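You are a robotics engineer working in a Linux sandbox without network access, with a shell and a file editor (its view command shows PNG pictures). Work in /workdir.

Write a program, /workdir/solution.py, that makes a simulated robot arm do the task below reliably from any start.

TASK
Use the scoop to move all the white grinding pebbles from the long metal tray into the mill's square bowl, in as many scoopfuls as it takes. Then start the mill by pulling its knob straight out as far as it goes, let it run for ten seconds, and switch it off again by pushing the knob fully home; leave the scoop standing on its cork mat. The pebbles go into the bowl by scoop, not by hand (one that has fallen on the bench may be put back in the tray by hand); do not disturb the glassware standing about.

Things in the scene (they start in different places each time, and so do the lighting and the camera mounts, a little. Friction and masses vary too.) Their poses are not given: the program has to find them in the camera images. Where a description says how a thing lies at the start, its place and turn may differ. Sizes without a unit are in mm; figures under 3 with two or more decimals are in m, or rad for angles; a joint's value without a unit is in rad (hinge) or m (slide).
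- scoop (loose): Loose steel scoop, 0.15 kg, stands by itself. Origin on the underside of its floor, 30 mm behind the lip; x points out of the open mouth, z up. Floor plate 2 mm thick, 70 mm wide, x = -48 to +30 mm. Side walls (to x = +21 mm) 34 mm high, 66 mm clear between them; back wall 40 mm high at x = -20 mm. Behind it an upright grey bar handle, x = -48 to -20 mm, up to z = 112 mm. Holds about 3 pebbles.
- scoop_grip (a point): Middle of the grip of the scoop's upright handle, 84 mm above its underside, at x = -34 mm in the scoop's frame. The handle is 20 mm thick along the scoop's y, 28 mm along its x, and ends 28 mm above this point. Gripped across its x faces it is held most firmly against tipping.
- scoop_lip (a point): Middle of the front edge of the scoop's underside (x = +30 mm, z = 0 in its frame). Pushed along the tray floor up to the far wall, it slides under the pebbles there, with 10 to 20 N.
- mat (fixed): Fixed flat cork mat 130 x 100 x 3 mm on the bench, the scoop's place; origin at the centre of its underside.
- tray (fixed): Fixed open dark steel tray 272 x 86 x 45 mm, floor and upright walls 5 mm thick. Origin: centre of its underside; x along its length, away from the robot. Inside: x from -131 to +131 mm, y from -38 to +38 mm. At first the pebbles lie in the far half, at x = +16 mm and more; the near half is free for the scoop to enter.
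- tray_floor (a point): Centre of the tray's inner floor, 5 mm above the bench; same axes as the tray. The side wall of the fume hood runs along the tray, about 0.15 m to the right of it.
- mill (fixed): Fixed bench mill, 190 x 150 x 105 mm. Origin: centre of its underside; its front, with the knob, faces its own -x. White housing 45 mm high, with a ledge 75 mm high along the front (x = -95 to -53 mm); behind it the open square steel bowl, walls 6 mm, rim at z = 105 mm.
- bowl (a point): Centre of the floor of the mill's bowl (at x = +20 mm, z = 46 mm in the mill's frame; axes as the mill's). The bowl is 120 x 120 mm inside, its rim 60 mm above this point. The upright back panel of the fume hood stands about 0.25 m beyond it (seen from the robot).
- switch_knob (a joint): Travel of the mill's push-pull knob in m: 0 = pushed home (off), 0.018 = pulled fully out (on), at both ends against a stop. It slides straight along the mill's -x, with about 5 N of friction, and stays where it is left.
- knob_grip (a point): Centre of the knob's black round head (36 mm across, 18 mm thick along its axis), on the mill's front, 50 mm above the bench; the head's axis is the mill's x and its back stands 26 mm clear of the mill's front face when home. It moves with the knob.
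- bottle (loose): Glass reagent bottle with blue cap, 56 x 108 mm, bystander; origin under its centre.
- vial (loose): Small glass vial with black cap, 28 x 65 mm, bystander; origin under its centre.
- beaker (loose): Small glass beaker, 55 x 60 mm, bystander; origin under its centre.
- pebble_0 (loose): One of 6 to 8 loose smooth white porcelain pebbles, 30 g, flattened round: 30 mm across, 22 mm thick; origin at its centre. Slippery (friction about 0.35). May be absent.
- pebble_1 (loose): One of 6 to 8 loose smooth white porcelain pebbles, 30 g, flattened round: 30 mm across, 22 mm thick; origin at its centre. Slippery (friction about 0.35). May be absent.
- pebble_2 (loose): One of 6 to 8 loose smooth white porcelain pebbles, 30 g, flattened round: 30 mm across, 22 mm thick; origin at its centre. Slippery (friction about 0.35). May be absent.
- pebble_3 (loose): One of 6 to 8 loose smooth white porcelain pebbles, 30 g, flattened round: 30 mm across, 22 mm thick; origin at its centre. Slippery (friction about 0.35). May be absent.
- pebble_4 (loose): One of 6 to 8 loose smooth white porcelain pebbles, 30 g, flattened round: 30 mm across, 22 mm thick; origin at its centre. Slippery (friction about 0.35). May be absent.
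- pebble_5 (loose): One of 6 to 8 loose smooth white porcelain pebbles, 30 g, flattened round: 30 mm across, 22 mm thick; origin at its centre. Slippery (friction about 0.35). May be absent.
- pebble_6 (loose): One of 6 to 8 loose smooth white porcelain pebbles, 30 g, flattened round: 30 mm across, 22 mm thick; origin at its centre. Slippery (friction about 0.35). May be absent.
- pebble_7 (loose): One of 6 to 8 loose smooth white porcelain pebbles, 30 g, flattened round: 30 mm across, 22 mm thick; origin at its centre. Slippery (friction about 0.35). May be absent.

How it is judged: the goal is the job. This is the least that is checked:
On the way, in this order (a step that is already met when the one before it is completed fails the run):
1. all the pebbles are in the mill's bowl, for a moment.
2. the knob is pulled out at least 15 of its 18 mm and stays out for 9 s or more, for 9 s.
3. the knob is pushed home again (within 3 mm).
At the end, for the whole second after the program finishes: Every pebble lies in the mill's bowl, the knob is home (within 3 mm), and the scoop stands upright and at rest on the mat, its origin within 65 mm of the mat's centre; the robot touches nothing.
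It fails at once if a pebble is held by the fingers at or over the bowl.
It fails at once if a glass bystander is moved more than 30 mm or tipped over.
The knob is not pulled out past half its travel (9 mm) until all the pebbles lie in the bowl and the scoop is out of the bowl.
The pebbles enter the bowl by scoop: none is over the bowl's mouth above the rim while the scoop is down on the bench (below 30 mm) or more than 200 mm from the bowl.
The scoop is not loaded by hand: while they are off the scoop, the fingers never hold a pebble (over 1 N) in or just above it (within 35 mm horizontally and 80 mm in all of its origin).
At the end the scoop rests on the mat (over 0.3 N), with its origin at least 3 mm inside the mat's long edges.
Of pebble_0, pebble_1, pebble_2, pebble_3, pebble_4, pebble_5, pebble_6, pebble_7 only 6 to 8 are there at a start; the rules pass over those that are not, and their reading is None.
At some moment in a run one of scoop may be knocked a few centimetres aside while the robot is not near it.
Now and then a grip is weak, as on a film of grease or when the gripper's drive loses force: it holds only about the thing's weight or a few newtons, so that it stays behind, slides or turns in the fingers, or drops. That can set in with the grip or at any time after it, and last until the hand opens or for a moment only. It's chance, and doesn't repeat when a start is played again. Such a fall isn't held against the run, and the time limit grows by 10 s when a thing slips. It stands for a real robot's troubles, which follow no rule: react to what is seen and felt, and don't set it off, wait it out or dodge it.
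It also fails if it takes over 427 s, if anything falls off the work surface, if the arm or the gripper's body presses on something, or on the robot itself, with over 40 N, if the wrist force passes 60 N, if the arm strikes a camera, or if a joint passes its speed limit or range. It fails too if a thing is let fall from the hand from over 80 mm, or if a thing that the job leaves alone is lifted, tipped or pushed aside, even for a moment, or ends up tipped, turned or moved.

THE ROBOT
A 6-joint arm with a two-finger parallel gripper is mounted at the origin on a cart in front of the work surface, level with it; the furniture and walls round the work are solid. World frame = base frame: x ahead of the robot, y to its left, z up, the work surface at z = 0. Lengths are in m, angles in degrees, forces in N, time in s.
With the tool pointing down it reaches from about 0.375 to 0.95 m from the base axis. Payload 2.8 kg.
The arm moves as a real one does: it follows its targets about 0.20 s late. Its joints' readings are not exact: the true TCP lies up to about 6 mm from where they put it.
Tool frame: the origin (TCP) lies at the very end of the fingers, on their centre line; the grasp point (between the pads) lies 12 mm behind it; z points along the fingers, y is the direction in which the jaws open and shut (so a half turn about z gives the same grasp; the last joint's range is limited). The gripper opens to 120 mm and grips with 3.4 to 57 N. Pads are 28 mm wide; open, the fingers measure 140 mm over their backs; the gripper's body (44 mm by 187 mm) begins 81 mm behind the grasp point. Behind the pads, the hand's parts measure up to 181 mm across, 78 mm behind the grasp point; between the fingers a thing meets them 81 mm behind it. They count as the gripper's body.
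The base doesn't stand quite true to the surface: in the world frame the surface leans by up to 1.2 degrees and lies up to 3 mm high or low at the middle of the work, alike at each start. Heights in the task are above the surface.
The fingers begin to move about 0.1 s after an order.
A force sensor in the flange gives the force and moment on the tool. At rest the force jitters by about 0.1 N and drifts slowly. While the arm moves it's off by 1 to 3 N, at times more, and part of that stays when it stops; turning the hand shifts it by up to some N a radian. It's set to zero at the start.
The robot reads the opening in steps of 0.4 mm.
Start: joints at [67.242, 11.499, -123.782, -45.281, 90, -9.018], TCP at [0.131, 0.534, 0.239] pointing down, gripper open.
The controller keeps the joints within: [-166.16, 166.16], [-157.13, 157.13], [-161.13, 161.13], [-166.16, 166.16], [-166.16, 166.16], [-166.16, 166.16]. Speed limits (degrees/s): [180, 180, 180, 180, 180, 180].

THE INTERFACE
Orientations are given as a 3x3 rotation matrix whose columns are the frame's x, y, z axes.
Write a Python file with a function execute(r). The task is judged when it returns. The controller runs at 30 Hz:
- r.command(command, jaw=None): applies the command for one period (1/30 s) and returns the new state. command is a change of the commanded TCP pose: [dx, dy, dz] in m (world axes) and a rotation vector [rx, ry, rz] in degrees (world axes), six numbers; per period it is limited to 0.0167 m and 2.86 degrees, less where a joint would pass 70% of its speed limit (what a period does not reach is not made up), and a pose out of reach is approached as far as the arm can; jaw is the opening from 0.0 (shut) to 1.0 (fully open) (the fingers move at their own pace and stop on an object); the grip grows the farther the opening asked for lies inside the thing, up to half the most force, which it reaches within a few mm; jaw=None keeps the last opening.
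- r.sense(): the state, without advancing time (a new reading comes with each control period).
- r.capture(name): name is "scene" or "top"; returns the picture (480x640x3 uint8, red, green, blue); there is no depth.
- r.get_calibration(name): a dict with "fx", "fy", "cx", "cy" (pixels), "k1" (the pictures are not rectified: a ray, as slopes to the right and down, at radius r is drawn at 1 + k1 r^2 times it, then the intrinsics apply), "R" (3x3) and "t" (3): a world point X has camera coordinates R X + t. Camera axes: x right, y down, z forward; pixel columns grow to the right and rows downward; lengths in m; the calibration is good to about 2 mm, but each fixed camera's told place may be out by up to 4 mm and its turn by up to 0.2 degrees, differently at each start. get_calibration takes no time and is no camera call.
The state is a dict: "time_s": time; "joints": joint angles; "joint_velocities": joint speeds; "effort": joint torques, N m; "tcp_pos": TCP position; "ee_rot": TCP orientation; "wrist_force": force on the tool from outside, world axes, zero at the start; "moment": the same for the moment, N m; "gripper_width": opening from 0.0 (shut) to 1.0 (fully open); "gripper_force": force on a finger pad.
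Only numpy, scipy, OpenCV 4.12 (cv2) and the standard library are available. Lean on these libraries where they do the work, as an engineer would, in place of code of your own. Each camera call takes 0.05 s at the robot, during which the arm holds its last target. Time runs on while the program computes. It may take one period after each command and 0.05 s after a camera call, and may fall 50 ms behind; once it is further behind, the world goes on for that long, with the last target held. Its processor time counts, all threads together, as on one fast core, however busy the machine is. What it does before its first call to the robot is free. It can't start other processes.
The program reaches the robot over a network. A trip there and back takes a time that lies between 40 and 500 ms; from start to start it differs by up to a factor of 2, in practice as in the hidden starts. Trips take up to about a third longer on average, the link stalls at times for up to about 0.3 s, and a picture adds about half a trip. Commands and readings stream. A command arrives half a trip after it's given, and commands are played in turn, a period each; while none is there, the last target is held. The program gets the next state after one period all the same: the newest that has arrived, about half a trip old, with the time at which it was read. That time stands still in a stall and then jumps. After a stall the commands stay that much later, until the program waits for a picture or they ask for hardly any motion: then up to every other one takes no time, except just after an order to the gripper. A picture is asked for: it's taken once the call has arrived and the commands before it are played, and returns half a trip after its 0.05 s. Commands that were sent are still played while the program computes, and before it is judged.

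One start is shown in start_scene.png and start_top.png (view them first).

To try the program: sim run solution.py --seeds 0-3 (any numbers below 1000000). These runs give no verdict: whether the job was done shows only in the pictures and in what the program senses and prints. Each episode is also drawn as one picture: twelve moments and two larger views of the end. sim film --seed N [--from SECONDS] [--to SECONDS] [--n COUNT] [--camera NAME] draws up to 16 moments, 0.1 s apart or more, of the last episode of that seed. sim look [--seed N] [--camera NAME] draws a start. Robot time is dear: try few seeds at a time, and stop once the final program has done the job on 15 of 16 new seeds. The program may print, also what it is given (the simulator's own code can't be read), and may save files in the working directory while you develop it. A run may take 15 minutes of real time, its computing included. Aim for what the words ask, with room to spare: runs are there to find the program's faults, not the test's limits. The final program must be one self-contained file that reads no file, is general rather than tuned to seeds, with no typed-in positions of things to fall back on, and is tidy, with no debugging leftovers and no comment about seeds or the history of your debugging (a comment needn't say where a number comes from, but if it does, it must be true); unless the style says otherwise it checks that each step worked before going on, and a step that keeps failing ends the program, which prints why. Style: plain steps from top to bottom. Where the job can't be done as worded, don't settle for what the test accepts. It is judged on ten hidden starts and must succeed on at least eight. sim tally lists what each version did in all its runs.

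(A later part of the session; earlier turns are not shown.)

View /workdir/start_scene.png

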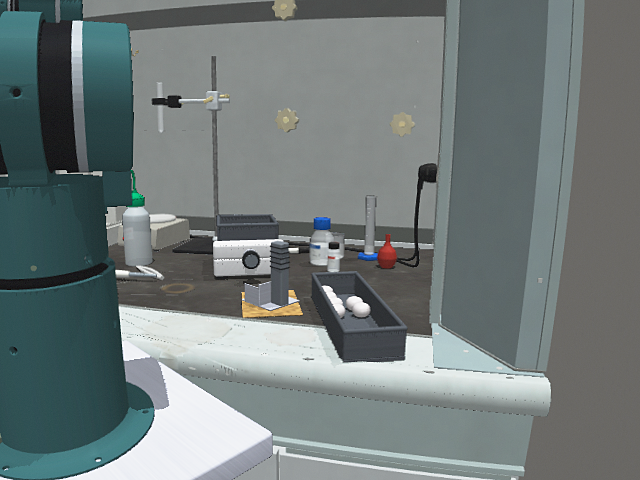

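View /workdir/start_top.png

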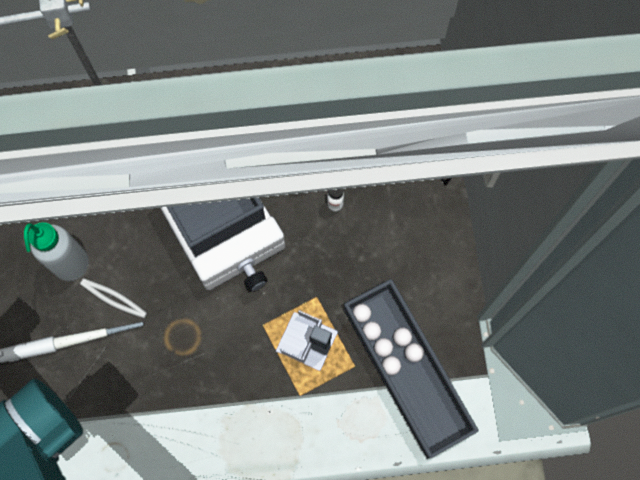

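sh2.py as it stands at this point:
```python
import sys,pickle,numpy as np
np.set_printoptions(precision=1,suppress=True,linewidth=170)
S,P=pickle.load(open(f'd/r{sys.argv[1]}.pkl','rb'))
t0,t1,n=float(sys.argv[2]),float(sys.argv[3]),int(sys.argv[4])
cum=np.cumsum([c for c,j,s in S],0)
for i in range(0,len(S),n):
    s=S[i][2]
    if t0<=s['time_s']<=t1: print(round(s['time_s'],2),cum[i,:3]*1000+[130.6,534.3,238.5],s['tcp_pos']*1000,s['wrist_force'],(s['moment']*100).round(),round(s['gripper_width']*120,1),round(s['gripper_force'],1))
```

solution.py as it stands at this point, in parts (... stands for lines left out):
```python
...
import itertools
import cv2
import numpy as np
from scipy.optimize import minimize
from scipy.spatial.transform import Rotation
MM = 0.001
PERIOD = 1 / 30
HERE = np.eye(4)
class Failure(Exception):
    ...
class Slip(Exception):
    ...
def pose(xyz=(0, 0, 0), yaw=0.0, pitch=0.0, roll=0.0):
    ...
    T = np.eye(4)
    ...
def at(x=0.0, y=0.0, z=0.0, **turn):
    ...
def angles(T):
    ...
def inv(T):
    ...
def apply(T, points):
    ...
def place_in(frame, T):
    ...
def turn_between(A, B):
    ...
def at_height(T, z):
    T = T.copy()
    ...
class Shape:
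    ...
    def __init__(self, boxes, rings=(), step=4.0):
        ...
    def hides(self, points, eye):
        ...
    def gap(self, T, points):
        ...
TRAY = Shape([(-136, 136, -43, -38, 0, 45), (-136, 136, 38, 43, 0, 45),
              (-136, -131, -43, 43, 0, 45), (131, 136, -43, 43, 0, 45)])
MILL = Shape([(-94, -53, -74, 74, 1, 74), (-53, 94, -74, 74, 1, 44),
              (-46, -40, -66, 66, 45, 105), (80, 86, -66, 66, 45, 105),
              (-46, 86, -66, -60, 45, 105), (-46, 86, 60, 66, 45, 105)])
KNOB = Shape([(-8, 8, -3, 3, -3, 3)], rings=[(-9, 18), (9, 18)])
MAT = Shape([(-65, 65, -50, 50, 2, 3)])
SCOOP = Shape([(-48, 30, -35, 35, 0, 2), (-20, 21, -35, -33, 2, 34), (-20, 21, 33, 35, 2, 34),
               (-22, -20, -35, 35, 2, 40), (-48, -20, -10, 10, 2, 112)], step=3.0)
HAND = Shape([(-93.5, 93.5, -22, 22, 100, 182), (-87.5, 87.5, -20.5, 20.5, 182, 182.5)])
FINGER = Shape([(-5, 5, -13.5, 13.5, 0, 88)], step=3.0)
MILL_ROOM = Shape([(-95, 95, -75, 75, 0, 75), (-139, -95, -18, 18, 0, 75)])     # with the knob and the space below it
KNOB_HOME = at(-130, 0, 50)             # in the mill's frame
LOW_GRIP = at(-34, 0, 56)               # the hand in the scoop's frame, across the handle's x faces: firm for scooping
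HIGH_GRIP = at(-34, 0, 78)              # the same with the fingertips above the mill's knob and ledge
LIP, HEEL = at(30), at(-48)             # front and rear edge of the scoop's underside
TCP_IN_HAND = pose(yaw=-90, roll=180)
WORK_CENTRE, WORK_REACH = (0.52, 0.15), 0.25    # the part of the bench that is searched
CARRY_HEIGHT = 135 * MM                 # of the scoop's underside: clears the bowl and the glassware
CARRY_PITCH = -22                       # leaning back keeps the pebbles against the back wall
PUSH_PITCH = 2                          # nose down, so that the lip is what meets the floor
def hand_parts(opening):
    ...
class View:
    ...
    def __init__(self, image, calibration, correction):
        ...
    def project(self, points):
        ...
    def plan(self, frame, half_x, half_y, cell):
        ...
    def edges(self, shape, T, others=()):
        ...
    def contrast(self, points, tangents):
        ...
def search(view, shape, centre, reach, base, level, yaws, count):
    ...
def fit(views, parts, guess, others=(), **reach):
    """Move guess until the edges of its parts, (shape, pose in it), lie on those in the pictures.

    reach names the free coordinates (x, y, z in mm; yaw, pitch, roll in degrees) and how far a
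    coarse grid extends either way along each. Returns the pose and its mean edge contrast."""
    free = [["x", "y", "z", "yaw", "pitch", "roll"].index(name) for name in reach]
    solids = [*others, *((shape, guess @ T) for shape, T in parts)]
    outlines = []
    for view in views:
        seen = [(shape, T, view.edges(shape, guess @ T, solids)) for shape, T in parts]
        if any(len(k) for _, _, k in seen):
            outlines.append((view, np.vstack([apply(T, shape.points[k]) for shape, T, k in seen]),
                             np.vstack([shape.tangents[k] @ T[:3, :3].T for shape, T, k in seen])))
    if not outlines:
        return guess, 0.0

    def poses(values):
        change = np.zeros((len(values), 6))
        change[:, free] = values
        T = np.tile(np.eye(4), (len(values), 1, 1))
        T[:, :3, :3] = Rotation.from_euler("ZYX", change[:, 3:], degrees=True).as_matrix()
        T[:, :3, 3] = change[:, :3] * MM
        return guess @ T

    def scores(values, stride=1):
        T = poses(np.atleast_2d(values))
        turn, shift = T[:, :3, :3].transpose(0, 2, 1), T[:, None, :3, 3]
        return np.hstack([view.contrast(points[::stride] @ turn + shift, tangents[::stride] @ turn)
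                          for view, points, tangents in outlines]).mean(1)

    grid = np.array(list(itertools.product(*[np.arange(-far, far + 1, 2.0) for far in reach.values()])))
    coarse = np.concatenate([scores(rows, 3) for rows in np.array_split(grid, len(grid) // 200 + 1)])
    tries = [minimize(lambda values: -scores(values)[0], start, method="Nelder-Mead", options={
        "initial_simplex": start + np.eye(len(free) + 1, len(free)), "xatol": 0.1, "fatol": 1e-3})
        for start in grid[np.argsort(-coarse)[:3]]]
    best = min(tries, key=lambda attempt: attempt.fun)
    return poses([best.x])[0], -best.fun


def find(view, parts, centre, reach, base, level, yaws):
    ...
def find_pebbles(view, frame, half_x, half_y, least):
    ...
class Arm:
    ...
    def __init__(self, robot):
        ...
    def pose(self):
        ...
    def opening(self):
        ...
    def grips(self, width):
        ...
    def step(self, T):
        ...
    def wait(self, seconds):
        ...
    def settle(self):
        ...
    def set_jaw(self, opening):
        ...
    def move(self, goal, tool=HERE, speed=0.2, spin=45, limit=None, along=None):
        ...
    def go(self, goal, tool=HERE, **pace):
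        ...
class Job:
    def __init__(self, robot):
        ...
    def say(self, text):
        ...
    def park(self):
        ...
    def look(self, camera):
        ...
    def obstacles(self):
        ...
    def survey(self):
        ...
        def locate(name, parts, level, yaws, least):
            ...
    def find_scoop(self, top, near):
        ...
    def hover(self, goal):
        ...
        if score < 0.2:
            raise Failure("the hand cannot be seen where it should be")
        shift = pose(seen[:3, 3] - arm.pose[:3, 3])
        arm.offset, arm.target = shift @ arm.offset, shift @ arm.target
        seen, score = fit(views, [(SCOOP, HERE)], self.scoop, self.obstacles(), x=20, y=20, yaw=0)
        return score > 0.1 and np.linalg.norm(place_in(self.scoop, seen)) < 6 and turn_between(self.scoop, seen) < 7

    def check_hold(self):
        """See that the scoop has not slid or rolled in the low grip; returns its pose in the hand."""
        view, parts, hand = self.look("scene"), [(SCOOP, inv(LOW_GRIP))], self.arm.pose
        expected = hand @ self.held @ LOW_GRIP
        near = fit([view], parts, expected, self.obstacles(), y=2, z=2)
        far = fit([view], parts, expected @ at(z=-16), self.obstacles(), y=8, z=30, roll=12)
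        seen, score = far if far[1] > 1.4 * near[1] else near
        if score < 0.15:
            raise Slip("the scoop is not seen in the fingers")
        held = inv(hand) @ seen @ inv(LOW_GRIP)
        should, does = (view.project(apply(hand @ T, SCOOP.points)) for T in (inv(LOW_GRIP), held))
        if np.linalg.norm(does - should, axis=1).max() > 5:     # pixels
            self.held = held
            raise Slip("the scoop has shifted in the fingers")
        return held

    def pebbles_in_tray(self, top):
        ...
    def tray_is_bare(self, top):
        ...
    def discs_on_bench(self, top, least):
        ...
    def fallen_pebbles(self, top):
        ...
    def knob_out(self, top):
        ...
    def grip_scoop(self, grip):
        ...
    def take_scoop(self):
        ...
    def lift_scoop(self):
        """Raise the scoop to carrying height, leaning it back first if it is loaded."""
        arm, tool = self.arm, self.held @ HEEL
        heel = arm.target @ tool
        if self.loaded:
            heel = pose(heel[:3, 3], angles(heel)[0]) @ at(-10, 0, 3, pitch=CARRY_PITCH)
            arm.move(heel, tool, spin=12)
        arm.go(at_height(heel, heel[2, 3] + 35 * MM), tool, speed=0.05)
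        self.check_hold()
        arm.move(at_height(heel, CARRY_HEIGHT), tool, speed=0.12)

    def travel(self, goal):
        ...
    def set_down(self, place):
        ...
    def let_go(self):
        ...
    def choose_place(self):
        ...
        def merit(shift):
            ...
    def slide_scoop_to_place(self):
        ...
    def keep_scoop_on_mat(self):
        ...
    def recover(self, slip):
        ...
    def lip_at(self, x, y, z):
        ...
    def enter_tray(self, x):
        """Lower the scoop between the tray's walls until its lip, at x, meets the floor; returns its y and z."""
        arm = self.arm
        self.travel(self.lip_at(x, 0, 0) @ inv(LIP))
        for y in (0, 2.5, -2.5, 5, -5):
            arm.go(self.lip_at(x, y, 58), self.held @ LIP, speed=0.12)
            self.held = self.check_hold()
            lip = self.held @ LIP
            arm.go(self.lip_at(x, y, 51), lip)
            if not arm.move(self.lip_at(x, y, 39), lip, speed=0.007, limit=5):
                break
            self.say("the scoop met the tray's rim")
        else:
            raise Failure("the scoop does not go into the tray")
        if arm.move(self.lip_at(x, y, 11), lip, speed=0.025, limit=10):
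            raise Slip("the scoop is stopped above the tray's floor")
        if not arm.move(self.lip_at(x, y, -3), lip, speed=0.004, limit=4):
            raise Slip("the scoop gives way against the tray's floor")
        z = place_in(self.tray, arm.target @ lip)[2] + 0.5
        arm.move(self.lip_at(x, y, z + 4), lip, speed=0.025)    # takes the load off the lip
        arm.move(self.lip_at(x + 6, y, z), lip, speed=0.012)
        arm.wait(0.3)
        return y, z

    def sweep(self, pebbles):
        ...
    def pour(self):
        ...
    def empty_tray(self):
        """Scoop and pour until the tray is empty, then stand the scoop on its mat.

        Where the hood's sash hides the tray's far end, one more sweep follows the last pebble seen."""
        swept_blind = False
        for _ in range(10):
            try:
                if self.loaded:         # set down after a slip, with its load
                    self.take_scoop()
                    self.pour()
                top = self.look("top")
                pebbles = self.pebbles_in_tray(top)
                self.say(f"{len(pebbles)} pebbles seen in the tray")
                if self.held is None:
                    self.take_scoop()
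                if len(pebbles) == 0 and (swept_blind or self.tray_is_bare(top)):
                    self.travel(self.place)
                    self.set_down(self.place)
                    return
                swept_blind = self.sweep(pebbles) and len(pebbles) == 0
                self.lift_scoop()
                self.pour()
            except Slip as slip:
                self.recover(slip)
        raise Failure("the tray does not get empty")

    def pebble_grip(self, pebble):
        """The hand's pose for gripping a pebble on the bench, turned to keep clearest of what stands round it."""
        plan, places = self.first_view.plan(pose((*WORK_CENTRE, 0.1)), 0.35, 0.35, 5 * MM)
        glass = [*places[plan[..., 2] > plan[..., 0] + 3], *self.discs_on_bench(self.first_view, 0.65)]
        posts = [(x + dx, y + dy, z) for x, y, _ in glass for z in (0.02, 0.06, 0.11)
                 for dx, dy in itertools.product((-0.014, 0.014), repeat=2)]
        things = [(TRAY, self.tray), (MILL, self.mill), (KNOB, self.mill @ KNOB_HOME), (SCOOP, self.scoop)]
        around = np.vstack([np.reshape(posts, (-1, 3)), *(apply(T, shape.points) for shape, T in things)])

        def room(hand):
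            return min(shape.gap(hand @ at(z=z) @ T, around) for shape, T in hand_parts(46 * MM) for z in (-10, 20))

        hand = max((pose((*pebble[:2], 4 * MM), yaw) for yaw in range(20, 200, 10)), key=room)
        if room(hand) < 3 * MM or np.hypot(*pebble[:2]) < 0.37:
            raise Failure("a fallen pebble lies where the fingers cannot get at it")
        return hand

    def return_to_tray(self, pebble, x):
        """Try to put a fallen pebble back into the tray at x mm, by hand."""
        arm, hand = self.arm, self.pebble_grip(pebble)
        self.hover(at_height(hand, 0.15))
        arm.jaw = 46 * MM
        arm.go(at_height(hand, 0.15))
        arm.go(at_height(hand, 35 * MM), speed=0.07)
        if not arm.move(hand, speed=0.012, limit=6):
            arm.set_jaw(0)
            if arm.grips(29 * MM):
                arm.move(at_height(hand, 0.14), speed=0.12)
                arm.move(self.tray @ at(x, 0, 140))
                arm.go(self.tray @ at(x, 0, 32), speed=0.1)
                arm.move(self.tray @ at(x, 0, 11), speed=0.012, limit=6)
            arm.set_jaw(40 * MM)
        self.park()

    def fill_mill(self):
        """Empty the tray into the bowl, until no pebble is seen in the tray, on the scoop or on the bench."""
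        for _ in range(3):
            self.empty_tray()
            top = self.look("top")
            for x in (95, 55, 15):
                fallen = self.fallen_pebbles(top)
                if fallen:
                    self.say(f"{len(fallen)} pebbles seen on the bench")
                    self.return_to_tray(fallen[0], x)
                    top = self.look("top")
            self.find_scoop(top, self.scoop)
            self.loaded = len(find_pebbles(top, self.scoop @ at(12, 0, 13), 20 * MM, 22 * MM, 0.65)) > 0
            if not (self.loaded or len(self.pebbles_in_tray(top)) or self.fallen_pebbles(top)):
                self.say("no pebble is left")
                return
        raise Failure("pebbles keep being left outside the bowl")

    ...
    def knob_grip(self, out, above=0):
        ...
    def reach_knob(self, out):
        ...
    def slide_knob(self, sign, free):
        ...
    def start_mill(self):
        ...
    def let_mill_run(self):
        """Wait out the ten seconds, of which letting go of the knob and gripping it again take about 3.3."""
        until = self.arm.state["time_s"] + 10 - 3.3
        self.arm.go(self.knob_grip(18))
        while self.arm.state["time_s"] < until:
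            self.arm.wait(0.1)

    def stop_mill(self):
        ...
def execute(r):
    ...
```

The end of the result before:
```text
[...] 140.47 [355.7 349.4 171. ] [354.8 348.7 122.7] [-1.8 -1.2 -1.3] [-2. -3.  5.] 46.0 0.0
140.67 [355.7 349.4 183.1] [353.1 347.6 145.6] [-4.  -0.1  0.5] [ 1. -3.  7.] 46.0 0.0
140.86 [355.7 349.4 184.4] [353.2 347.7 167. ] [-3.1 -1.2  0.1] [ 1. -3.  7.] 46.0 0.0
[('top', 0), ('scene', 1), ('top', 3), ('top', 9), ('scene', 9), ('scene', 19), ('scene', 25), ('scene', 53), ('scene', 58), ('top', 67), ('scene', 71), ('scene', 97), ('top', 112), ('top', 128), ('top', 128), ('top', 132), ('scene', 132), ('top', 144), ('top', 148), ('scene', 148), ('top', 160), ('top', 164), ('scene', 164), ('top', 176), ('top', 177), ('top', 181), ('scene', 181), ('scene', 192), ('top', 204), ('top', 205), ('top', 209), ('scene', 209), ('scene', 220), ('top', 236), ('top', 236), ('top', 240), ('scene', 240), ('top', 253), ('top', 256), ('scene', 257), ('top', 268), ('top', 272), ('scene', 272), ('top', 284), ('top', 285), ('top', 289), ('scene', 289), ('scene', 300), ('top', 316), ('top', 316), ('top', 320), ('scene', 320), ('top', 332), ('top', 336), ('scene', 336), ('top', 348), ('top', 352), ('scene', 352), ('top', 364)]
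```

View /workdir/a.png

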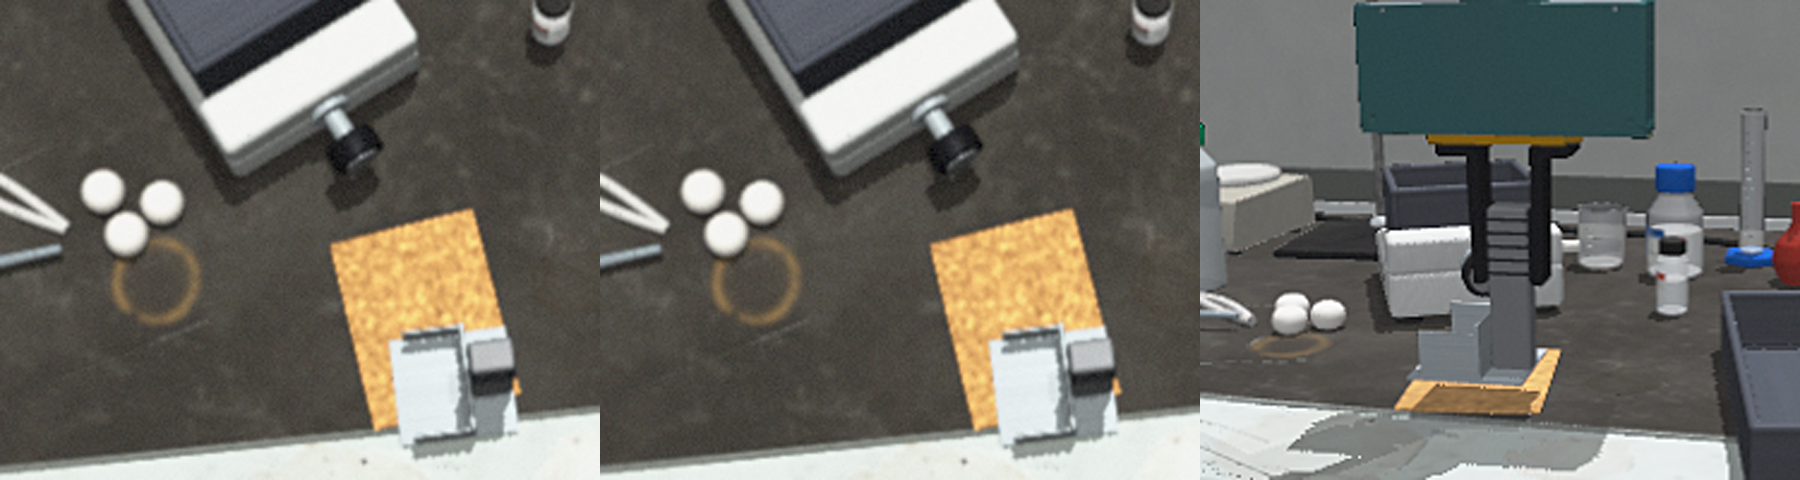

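```bash
cd /workdir; cat > t10.py <<'E'
import pickle,lib
from solution import *
np.set_printoptions(precision=2,suppress=True)
S,P=pickle.load(open('d/r14e605.pkl','rb'))
cur={}
class R:
    def sense(s): return P[0][3]
    def capture(s,n): return cur[n][1]
    def get_calibration(s,n): return cur[n][2]
cur=dict(top=P[0],scene=P[1]);j=Job(R());j.survey()
for p in P[2:]:
    cur[p[0]]=p;j.arm.state=p[3]
    if p[0]=='scene' and p[3]['gripper_width']>.9:
        seen,sc=fit([j.look('top'),j.look('scene')],hand_parts(j.arm.opening),j.arm.pose,x=12,y=12,z=10)
        j.arm.offset=pose(seen[:3,3]-j.arm.pose[:3,3])@j.arm.offset;print(round(p[3]['time_s']),j.arm.offset[:3,3]*1000,sc)
    elif p[0]=='scene':
        v=j.look('scene');h=j.arm.pose;parts=[(SCOOP,inv(LOW_GRIP))]
        n=fit([v],parts,h,j.obstacles(),y=2,z=2);f=fit([v],parts,h@at(z=-16),j.obstacles(),y=8,z=30,roll=12)
        print('  hold',round(p[3]['time_s']),place_in(h,n[0]),round(n[1],2),place_in(h,f[0]),angles(inv(h)@f[0])[2].round(1),round(f[1],2))
res=pickle.load(open('d/res.pkl','rb'));o=[]
for d,(tray,mill,mat,sc) in zip(lib.load(),res):
    v=View(d['top'],d['ctop'],HERE);q=find_pebbles(v,sc@at(12,0,13),.02,.022,.5)
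    if len(q): print(apply(inv(sc),q)*1000);o.append((v.plan(sc@at(0,0,13),.06,.06,.0004)[0]**2).astype(np.uint8))
cv2.imwrite('a.png',np.hstack(o)[...,::-1])
E
python3 t10.py
```

View /workdir/a.png

```text
9 [7.57 2.65 4.87] 0.5812768677739238
  hold 19 [0.   1.96 1.25] 0.41 [0.   2.   1.14] -0.0 0.41
  hold 25 [ 0.   -1.34  1.93] 0.46 [ 0.   -1.08  1.91] -0.6 0.46
  hold 53 [-0.   -1.39  0.24] 0.43 [-0.    0.7   0.88] -1.8 0.43
  hold 58 [ 0.    3.88 -9.37] 0.24 [ 0.    2.56 -9.6 ] 1.9 0.23
  hold 71 [-0.   -1.07  2.52] 0.42 [0.   0.1  2.74] -1.6 0.41
  hold 97 [-0.   -1.34 -0.15] 0.5 [ 0.    0.75 -0.13] -1.6 0.52
132 [5.44 3.95 5.63] 0.4759884090286816
148 [5.13 3.28 7.63] 0.45786115604779903
164 [5.07 3.44 7.33] 0.4610842628333543
181 [7.62 1.88 4.52] 0.5897836832959718
  hold 192 [-0.    3.07 -7.71] 0.43 [ 0.    2.39 -7.51] 1.9 0.44
209 [7.69 1.7  4.63] 0.5960634826978298
  hold 220 [0.   3.63 1.16] 0.49 [0.   3.85 1.24] -0.1 0.49
240 [5.38 3.84 5.4 ] 0.4674705812658103
257 [5.3  3.77 7.1 ] 0.4646612720006374
272 [4.96 3.19 6.95] 0.46781971341791473
289 [7.32 2.21 5.38] 0.6231319052235322
  hold 300 [-0.    0.71 -2.62] 0.38 [-0.    8.78  1.13] -3.0 0.42
320 [5.35 3.63 6.65] 0.46905908770966465
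336 [5.36 3.76 6.16] 0.4588447427164417
352 [5.38 3.91 6.23] 0.4644191116367732
[[-3.5 20.  13. ]]
[[-3.5 18.5 13. ]]
[[ 17.5 -11.5  13. ]]
[[  5.5 -16.   13. ]]
[[ 14.5 -14.5  13. ]
 [ 16.   20.   13. ]]
[[ 16. -16.  13.]]
[[ 16.  -14.5  13. ]]
[[  1.  -17.5  13. ]]
[[-3.5 17.  13. ]]
[[-3.5 21.5 13. ]]
[[-3.5 20.  13. ]]
```

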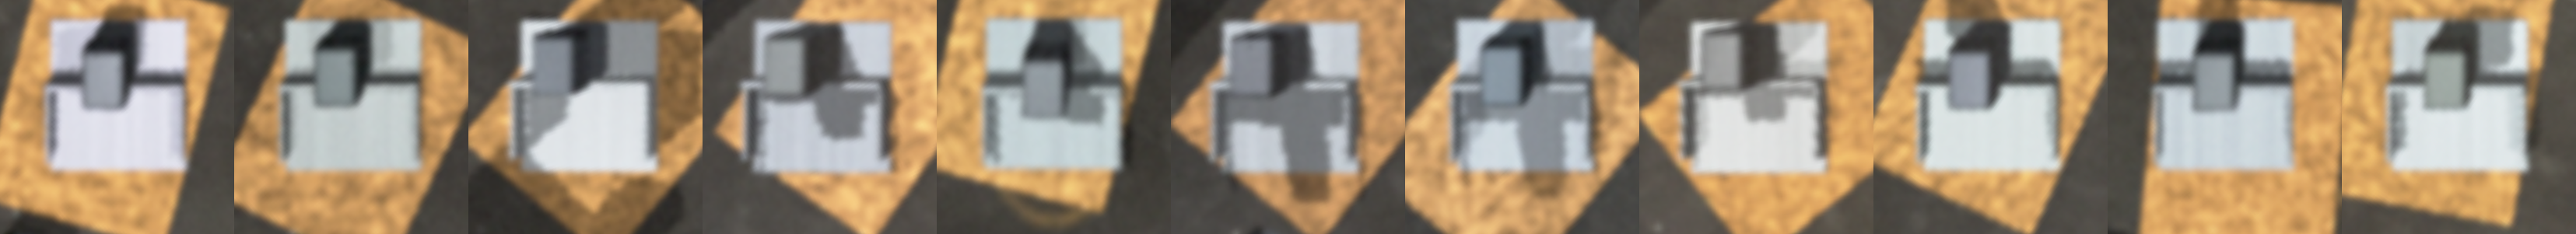

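```bash
cd /workdir; python3 sh2.py 14e605 186 192 4 | awk '{print $1,$(NF-1),$NF}' | tr '\n' ';'; python3 - <<'E'
s=open('solution.py').read()
def rep(a,b):
    global s
    assert s.count(a)==1,a
    s=s.replace(a,b)
def between(a,b,new):
    global s
    i=s.index(a);j=s.index(b,i);s=s[:i]+new+s[j:]
between("    tries = [minimize","    best = min(tries",'''    bounds = [(-far - 6, far + 6) for far in reach.values()]
    tries = [minimize(lambda values: -scores(values)[0], start, method="Nelder-Mead", bounds=bounds, options={
        "initial_simplex": start + np.eye(len(free) + 1, len(free)), "xatol": 0.1, "fatol": 1e-3})
        for start in grid[np.argsort(-coarse)[:3]]]
''')
rep('''    coarse grid extends either way along each. Returns the pose and its mean edge contrast."""''','''    coarse grid extends either way along each; the fine fit may go a little beyond.
    Returns the pose and its mean edge contrast."""''')
rep("self.obstacles(), y=2, z=2)","self.obstacles(), y=0, z=0)")
rep('''    def check_hold(self):
        """See that the scoop has not slid or rolled in the low grip; returns its pose in the hand."""''','''    def check_hold(self, pixels=5):
        """See that the scoop has not slid or rolled in the low grip; returns its pose in the hand."""''')
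rep(".max() > 5:     # pixels",".max() > pixels:")
rep('''        self.check_hold()
        arm.move(bowl @ at(20, 0, 118)''','''        self.check_hold(pixels=9)       # the bowl leaves more room than the tray
        arm.move(bowl @ at(22, 0, 124)''')
rep("    def pebble_grip(self, pebble):\n        \"\"\"The hand's pose for gripping a pebble on the bench, turned to keep clearest of what stands round it.\"\"\"",
    "    def pebble_grip(self, pebbles):\n        \"\"\"The hand's pose for gripping one of the pebbles on the bench, chosen to keep clearest of all else.\"\"\"")
between("        def room(hand):","    def return_to_tray",'''        def room(hand):
            others = [p for p in pebbles if np.linalg.norm(p[:2] - hand[:2, 3]) > MM]
            parts = [(shape, hand @ at(z=z) @ T) for shape, T in hand_parts(44 * MM) for z in (-10, 20)]
            return min([shape.gap(T, around) for shape, T in parts]
                       + [shape.gap(T, [p]) - 14 * MM for shape, T in parts for p in others])

        hands = [pose((*p[:2], 4 * MM), yaw) for p in pebbles if np.hypot(*p[:2]) > 0.37 for yaw in range(20, 200, 10)]
        hand = max(hands, key=room, default=None)
        if hand is None or room(hand) < MM:
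            raise Failure("a fallen pebble lies where the fingers cannot get at it")
        return hand

''')
rep('''    def return_to_tray(self, pebble, x):
        """Try to put a fallen pebble back into the tray at x mm, by hand."""
        arm, hand = self.arm, self.pebble_grip(pebble)''','''    def return_to_tray(self, pebbles, x):
        """Try to put one of the fallen pebbles back into the tray at x mm, by hand."""
        arm, hand = self.arm, self.pebble_grip(pebbles)''')
rep("arm.jaw = 46 * MM","arm.jaw = 44 * MM")
rep("self.return_to_tray(fallen[0], x)","self.return_to_tray(fallen, x)")
rep('''                if self.held is None:
                    self.take_scoop()
                if len(pebbles) == 0 and (swept_blind or self.tray_is_bare(top)):
                    self.travel(self.place)
                    self.set_down(self.place)
                    return
''','''                empty = len(pebbles) == 0 and (swept_blind or self.tray_is_bare(top))
                if self.held is None:
                    if empty and np.linalg.norm(place_in(self.place, self.scoop)) < 70:
                        return
                    self.take_scoop()
                if empty:
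                    self.travel(self.place)
                    self.set_down(self.place)
                    return
''')
rep('take about 3.3."""','take about four."""');rep("10 - 3.3","10 - 4")
open('solution.py','w').write(s)
E
cat solution.py dbg.py fault1.py > f1.py; sim run f1.py --seeds 9
```

```text
186.06 63.9 0.0;186.2 63.9 0.0;186.32 63.9 0.0;186.47 63.9 0.0;186.6 63.9 0.0;186.72 63.9 0.0;186.86 63.9 0.0;186.97 63.9 0.0;187.13 63.9 0.0;187.27 63.9 0.0;187.4 63.9 0.0;187.53 63.9 0.0;187.68 63.9 0.0;187.8 63.9 0.0;187.94 63.9 0.0;188.07 63.9 0.0;188.2 63.9 0.0;188.33 63.9 0.0;188.47 56.1 0.0;188.58 28.0 28.5;188.74 28.0 28.5;188.87 28.0 15.1;189.01 28.0 14.8;189.12 28.0 14.8;189.24 28.0 14.8;189.4 28.0 14.8;189.53 28.0 14.8;189.67 28.0 14.8;189.79 28.0 14.8;189.94 28.0 14.8;190.07 28.0 14.8;190.2 28.0 14.8;190.34 28.0 14.8;190.47 28.0 28.5;190.61 28.0 28.5;190.74 28.0 28.5;190.84 28.0 28.5;191.0 28.0 28.5;191.12 28.0 28.5;191.28 28.0 28.5;191.4 28.0 28.5;191.53 28.0 28.5;seed 9: stopped at 160.66 s: the force at the wrist passed 60 N (160.66 s, 4.04 s of it while the program computed)
  peaks (forces smoothed over 0.04 s; joint_speed as a share of its limit): {'wrist_N': 70.06, 'joint_speed': 0.33}
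  printed:
    log 46b302
      0.0 s  6 pebbles seen in the tray   [F 0]
     66.5 s  2 pebbles seen in the tray   [F 10]
    111.5 s  INJECT spill   [F 9]
    111.5 s  0 pebbles seen in the tray   [F 0]
    126.7 s  2 pebbles seen on the bench   [F 6]
    158.3 s  1 pebbles seen on the bench   [F 44]
seed 9 drawn, picture: /workdir/pics/film_59_9.png
1 run
```

```bash
cd /workdir; python3 sh2.py 46b302 138 161 10; sim film --seed 9 --from 138 --to 161 --n 16
```

```text
138.03 [373.  389.4   8.7] [373.  389.4  13.5] [-3.4 -1.1  0.9] [ 2. -4.  8.] 44.1 0.0
138.37 [373.  389.4   4.8] [373.  389.4   9.4] [-3.  -1.3 -0.3] [ 0. -4.  6.] 44.1 0.0
138.68 [373.  389.4   0.8] [373.  389.4   5.8] [-3.2 -1.1  0.1] [ 1. -3.  7.] 44.1 0.0
139.03 [373.  389.4  -2.8] [372.9 389.4   1.6] [-2.3 -0.1 -0. ] [ 0. -2.  5.] 44.1 0.0
139.36 [373.  389.4  -2.8] [372.9 389.4  -2.2] [-3.3 -1.6 -0. ] [ 1. -3.  7.] 44.1 0.0
139.69 [373.  389.4  -2.8] [372.9 389.4  -2.6] [-4.7 -2.2  3. ] [-29.  33.   4.] 44.1 1.5
140.03 [373.  389.4  -2.8] [372.9 389.4  -2.6] [-5.  -2.7  5.1] [-42.  50.   5.] 44.1 2.5
140.35 [373.  389.4  -2.8] [373.5 389.3  -2.7] [-4.2 -1.4  0.1] [10. 10.  6.] 26.9 29.1
140.68 [373.  389.4  -2.8] [373.7 389.2  -2.7] [-3.  -1.6 -0.7] [ 0. -3.  6.] 26.9 28.6
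141.03 [373.  389.4  -2.8] [373.7 389.2  -2.6] [-2.9 -2.1 -0.9] [ 0. -3.  6.] 26.9 28.6
141.37 [373.  389.4  -2.7] [373.7 389.2  -2.6] [-3.  -1.9 -0.7] [-0. -3.  7.] 26.9 28.6
141.68 [373.  389.4  13.8] [373.7 389.2  -2.6] [-3.1 -1.9 -0.7] [ 0. -2.  7.] 26.9 28.6
142.02 [373.  389.4  53.2] [375.7 390.6   7.8] [-2.1 -1.1 -0.8] [ 1. -6.  6.] 26.9 28.5
142.36 [373.  389.4  93.2] [375.  390.2  46. ] [-3.3 -1.3 -1.3] [-2. -2.  7.] 26.9 28.5
142.69 [373.  389.4 127.9] [374.8 390.   86.1] [-3.  -2.1 -1. ] [-2. -3.  6.] 26.9 28.5
143.03 [373.  389.4 133.2] [372.6 388.7 122.3] [-2.9 -1.9 -1.4] [-1. -4.  7.] 26.9 28.5
143.35 [380.  373.9 133.2] [372.3 388.4 131.9] [-3.3 -1.6 -1.7] [-1. -4.  7.] 26.9 28.5
143.69 [406.1 316.3 133.2] [379.7 380.8 134.7] [-3.   0.6  0.7] [ 9. -7.  6.] 26.9 28.5
144.03 [433.8 255.4 133.2] [401.6 328.2 133.3] [-5.  -0.3 -0.7] [ 0. -3.  8.] 26.9 28.5
144.33 [461.4 194.5 133.2] [427.1 272.3 133.4] [-4.9 -1.1 -0.7] [-1. -3.  8.] 26.9 28.5
144.68 [489.  133.6 133.2] [456.1 208.3 133.5] [-3.7 -0.3 -0.9] [-0. -4.  6.] 26.9 28.5
145.03 [516.7  72.7 133.2] [481.8 145.5 134.5] [-3.5 -1.9 -1.1] [-1. -1.  7.] 26.9 28.5
145.35 [543.4  13.7 133.2] [510.2  86.4 137. ] [-4.6 -0.7 -0.5] [-0. -1.  8.] 26.9 28.5
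145.69 [552.6  -6.5 133.2] [537.8  25.1 136.9] [-5.  -0.4  0. ] [-3. -3.  9.] 26.9 28.5
146.03 [552.6  -6.5 130.2] [551.3  -4.2 133.7] [-4.  -1.4 -1. ] [-2. -5.  8.] 26.9 28.5
146.36 [552.6  -6.5 102.8] [551.5  -5.9 130.6] [-4.  -0.1 -0.1] [-1. -3.  9.] 26.9 28.5
146.7 [552.6  -6.5  69.1] [555.4  -6.9 109.3] [-4.3 -0.8 -1.1] [-0. -3.  8.] 26.9 28.5
147.02 [552.6  -6.5  36.4] [553.4  -6.6  76.6] [-2.9 -1.2 -0.8] [ 0. -2.  7.] 26.9 28.5
147.37 [552.6  -6.5  25.2] [549.1  -5.8  40. ] [-3.9 -0.4 -1. ] [1. 2. 6.] 26.9 28.5
147.7 [552.6  -6.5  25.2] [552.1  -6.4  26.1] [-3.9 -0.7 -0.3] [-0. -2.  8.] 26.9 28.5
148.03 [552.6  -6.5  25.2] [552.6  -6.5  25.5] [-4.  -1.2 -0.8] [ 2. -2.  7.] 26.9 28.5
148.36 [552.6  -6.5  24.4] [552.6  -6.5  25.3] [-4.3 -1.5 -0.7] [ 1. -3.  9.] 26.9 28.5
148.65 [552.6  -6.5  20.4] [552.6  -6.4  25. ] [-4.5 -0.8 -0.5] [ 0. -2. 10.] 26.9 28.5
149.03 [552.6  -6.5  16.3] [552.6  -6.5  21.4] [-3.6 -0.5  0. ] [ 1. -2.  7.] 26.9 28.5
149.37 [552.6  -6.5  12.3] [552.6  -6.5  17.4] [-3.6 -0.7 -0.4] [ 2. -2.  6.] 26.9 28.5
149.68 [552.6  -6.5   8.3] [552.6  -6.5  13.6] [-3.9 -0.9  0.1] [ 0. -3.  8.] 26.9 28.5
150.03 [552.6  -6.5   4.3] [552.6  -6.4   9.5] [-3.6 -0.9 -1.3] [-1. -2.  7.] 26.9 28.5
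150.36 [552.6  -6.5   4.2] [552.6  -6.5   5.4] [-3.8 -1.3  0.1] [ 1. -4.  7.] 26.9 28.5
150.68 [552.6  -6.5   4.2] [552.6  -6.5   4.3] [-3.8 -0.5  0.1] [ 1. -3.  7.] 26.9 28.5
151.03 [552.6  -6.5   4.2] [552.6  -6.5   4.3] [-3.4 -0.3  0.2] [ 1. -2.  7.] 26.9 28.5
151.27 [552.6  -6.5   4.2] [552.7  -6.5   4.3] [-3.6 -0.7  0.1] [ 0. -3.  7.] 34.8 0.0
151.69 [552.6  -6.5   4.2] [552.6  -6.6   4.3] [-3.8 -0.7  0.1] [ 1. -1.  7.] 40.0 0.0
152.03 [552.6  -6.5   4.2] [552.6  -6.6   4.3] [-3.5 -0.6 -0.1] [ 1. -2.  7.] 40.0 0.0
152.36 [552.6  -6.5   4.2] [552.6  -6.6   4.3] [-3.6 -0.4 -0.4] [ 1. -2.  8.] 40.0 0.0
152.69 [552.6  -6.5  17.4] [552.6  -6.6   4.3] [-3.5 -0.5 -0.4] [ 1. -2.  7.] 40.0 0.0
153.03 [552.6  -6.5  55.9] [555.   -7.   12.3] [-4.4 -0.7 -1.7] [-1. -5.  8.] 40.0 0.0
153.29 [552.6  -6.5  95.7] [554.6  -7.   41.1] [-3.4 -0.7 -0.7] [-0. -2.  8.] 40.0 0.0
153.68 [552.6  -6.5 135.5] [553.3  -6.8  78.9] [-3.4 -1.3 -0.7] [-0. -2.  6.] 40.0 0.0
154.0 [552.6  -6.5 173.1] [551.5  -6.4 110.3] [-3.8 -0.4 -0.8] [-1. -4.  8.] 40.0 0.0
154.35 [552.6  -6.5 183.2] [548.1  -5.8 149.5] [-3.  -0.6 -0.3] [ 0. -3.  6.] 40.0 0.0
154.69 [544.3   3.8 184. ] [550.8  -6.3 179. ] [-3.5 -0.9 -0. ] [-0. -3.  7.] 40.0 0.0
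155.03 [490.4  70.7 189.3] [551.9  -6.  185.1] [-2.6 -2.5 -0.6] [-10. -11.   7.] 40.0 0.0
155.33 [428.2 147.9 195.3] [515.6  38.4 187. ] [-3.  -1.5 -1.3] [-1. -6.  8.] 40.0 0.0
155.69 [366.1 225.  201.4] [451.3 119.6 193.9] [-2.2 -1.3 -0.1] [-1. -3.  7.] 40.0 0.0
156.03 [303.9 302.2 207.4] [390.2 199.5 202.2] [-2.7 -1.8 -1.1] [ 0. -3.  6.] 40.0 0.0
156.35 [241.7 379.4 213.5] [330.9 272.9 207.6] [-1.2 -2.  -0. ] [ 3. -6.  5.] 40.0 0.0
156.69 [179.6 456.6 219.6] [265.2 350.4 214.4] [-1.7 -0.6  0.3] [ 1. -5.  2.] 40.0 0.0
157.02 [129.1 519.2 224.5] [204.9 425.4 220.4] [-0.9 -1.2  0.4] [ 3. -2.  2.] 40.0 0.0
157.37 [123.6 526.  225. ] [144.2 500.4 226.3] [-0.7  0.1 -0.7] [10.  3.  0.] 40.0 0.0
157.7 [123.6 526.  225. ] [125.  523.7 225.5] [-0.3 -0.3 -0.4] [ 5. -2.  1.] 40.0 0.0
158.02 [123.6 526.  225. ] [123.8 525.7 225.1] [0.6 0.4 0.1] [ 3. -1.  1.] 40.0 0.0
158.88 [123.6 526.  225. ] [123.6 526.  225. ] [ 0.5 -0.2  0.1] [ 3. -1.  1.] 40.0 0.0
159.2 [147.3 520.3 219.1] [123.6 526.  225. ] [ 0.6 -0.1  0.1] [ 3. -1.  1.] 53.4 0.0
159.54 [216.5 503.5 201.9] [137.9 523.3 221.5] [-1.7  1.  -0.7] [ 3.  1. -1.] 119.2 0.0
159.88 [288.  486.2 184.1] [201.7 509.7 207.1] [-1.6  0.1 -0.4] [ 4. -4.  2.] 120.0 0.0
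160.22 [359.5 468.9 166.3] [272.6 488.9 185.5] [-2.6 -1.5 -0.7] [ 2. -4.  2.] 120.0 0.0
160.54 [428.8 452.1 149.1] [341.9 472.5 167.9] [-2.7 -1.5 -1.4] [ 1. -4.  6.] 120.0 0.0
picture: /workdir/pics/part_2_9.png
```

View /workdir/pics/part_2_9.png

```bash
cd /workdir; python3 -c "
import pickle,cv2,numpy as np
S,P=pickle.load(open('d/r46b302.pkl','rb'))
print([(p[0],round(p[3]['time_s'])) for p in P])
g=lambda n,t: min([p for p in P if p[0]==n],key=lambda p:abs(p[3]['time_s']-t))[1]
z=lambda im,x,y: cv2.resize(im[y:y+300,x:x+420],None,fx=2,fy=2,interpolation=cv2.INTER_CUBIC)
cv2.imwrite('a.png',np.hstack([z(g('top',127),0,130),z(g('top',158),0,130)])[...,::-1])"; python3 sh2.py 46b302 128 135 10
```

View /workdir/a.png

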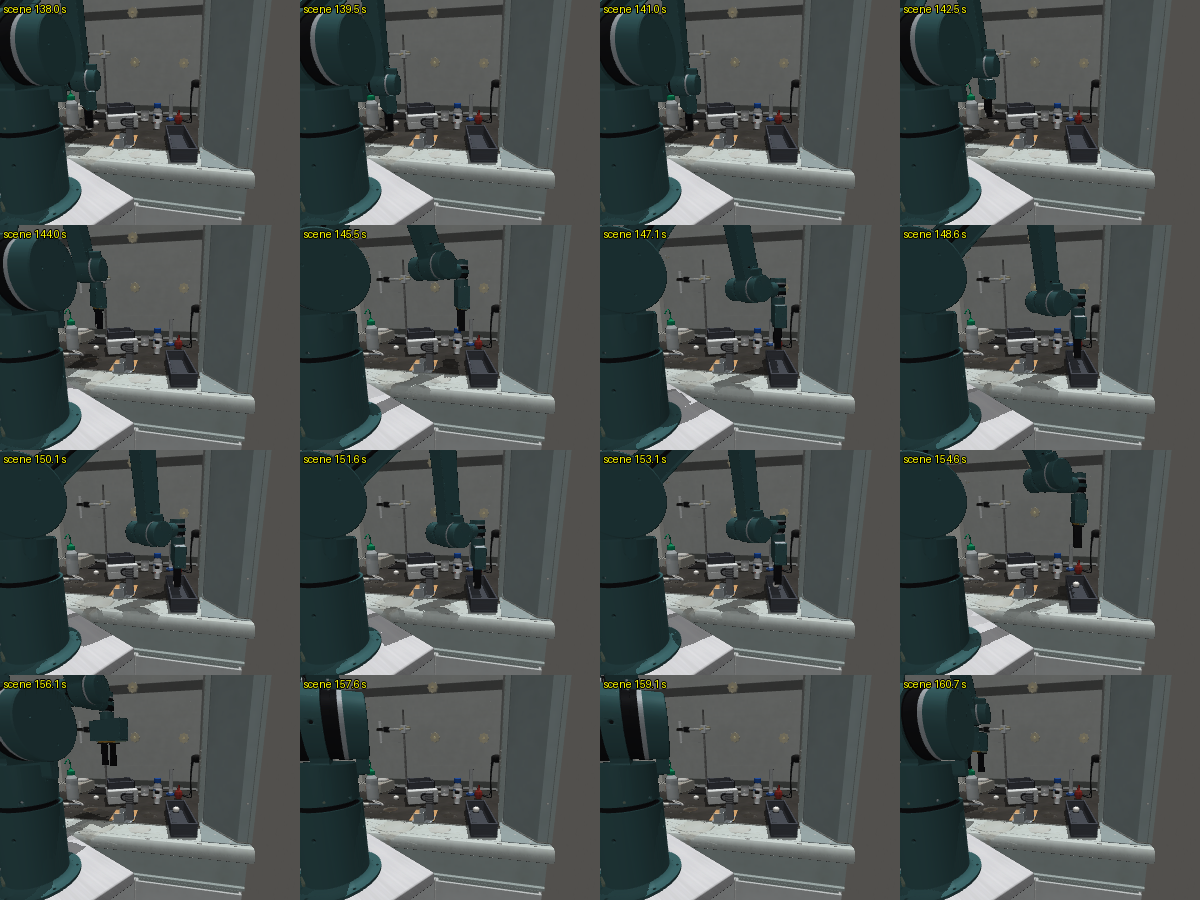

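```text
[('top', 0), ('scene', 1), ('top', 3), ('top', 9), ('scene', 9), ('scene', 19), ('scene', 25), ('scene', 53), ('scene', 59), ('top', 67), ('scene', 71), ('scene', 96), ('top', 112), ('top', 127), ('top', 128), ('top', 131), ('scene', 132), ('top', 159)]
128.11 [123.1 526.  226.5] [121.1 527.1 227.1] [-0.1 -0.3 -0.6] [ 4. -4.  0.] 63.9 0.0
128.44 [163.9 503.7 213.1] [121.1 527.1 227.1] [-0.4 -0.7 -0.8] [ 4. -4.  0.] 115.5 0.0
128.78 [224.7 470.4 193.2] [152.5 511.8 218.1] [-0.6 -0.6  0.3] [ 4. -1.  2.] 120.0 0.0
129.11 [285.5 437.1 173.2] [212.1 479.9 198.7] [-1.4 -0.4  0. ] [ 1. -3.  2.] 120.0 0.0
129.43 [345.4 404.3 153.6] [270.3 448.5 179.8] [-0.9 -0.8 -0.8] [ 1. -5.  4.] 120.0 0.0
129.78 [370.5 390.5 145.3] [330.6 411.6 156.2] [-3.3 -1.8  0.3] [ 0. -5.  7.] 120.0 0.0
130.11 [370.6 390.4 145.3] [364.4 392.3 144.3] [-4.1 -1.9 -0.2] [-1. -5.  8.] 120.0 0.0
130.44 [370.6 390.4 145.3] [369.8 390.7 145.1] [-3.4 -1.  -0.3] [ 0. -2.  8.] 120.0 0.0
130.77 [370.6 390.4 145.3] [370.5 390.4 145.3] [-3.5 -1.3 -0.4] [ 0. -4.  7.] 120.0 0.0
132.03 [371.  390.3 145. ] [370.6 390.4 145.3] [-3.9 -1.2 -0.4] [ 0. -3.  7.] 120.0 0.0
132.37 [372.9 389.4 143.3] [370.7 390.5 145.4] [-3.6 -1.2 -0.1] [-1. -3.  7.] 51.2 0.0
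132.69 [373.  389.4 143.2] [372.7 389.5 143.7] [-3.3 -1.  -0.7] [-0. -3.  6.] 44.1 0.0
133.03 [373.  389.4 143.2] [373.  389.3 143.3] [-3.3 -0.7  0.4] [ 1. -4.  7.] 44.1 0.0
133.37 [373.  389.4 143.2] [373.  389.3 143.2] [-3.7 -0.5  0.6] [ 2. -2.  6.] 44.1 0.0
133.69 [373.  389.4 135.5] [373.  389.3 143.2] [-3.4 -0.8  0.5] [-0. -3.  7.] 44.1 0.0
134.03 [373.  389.4 112.7] [374.4 390.3 138.5] [-2.8 -0.4  0.2] [ 1. -2.  6.] 44.1 0.0
134.36 [373.  389.4  89.2] [374.3 390.2 120.1] [-2.6 -1.3 -0. ] [-1. -2.  7.] 44.1 0.0
134.7 [373.  389.4  65.8] [373.4 389.5  95.7] [-3.1 -1.4  0.7] [ 2. -2.  7.] 44.1 0.0
```

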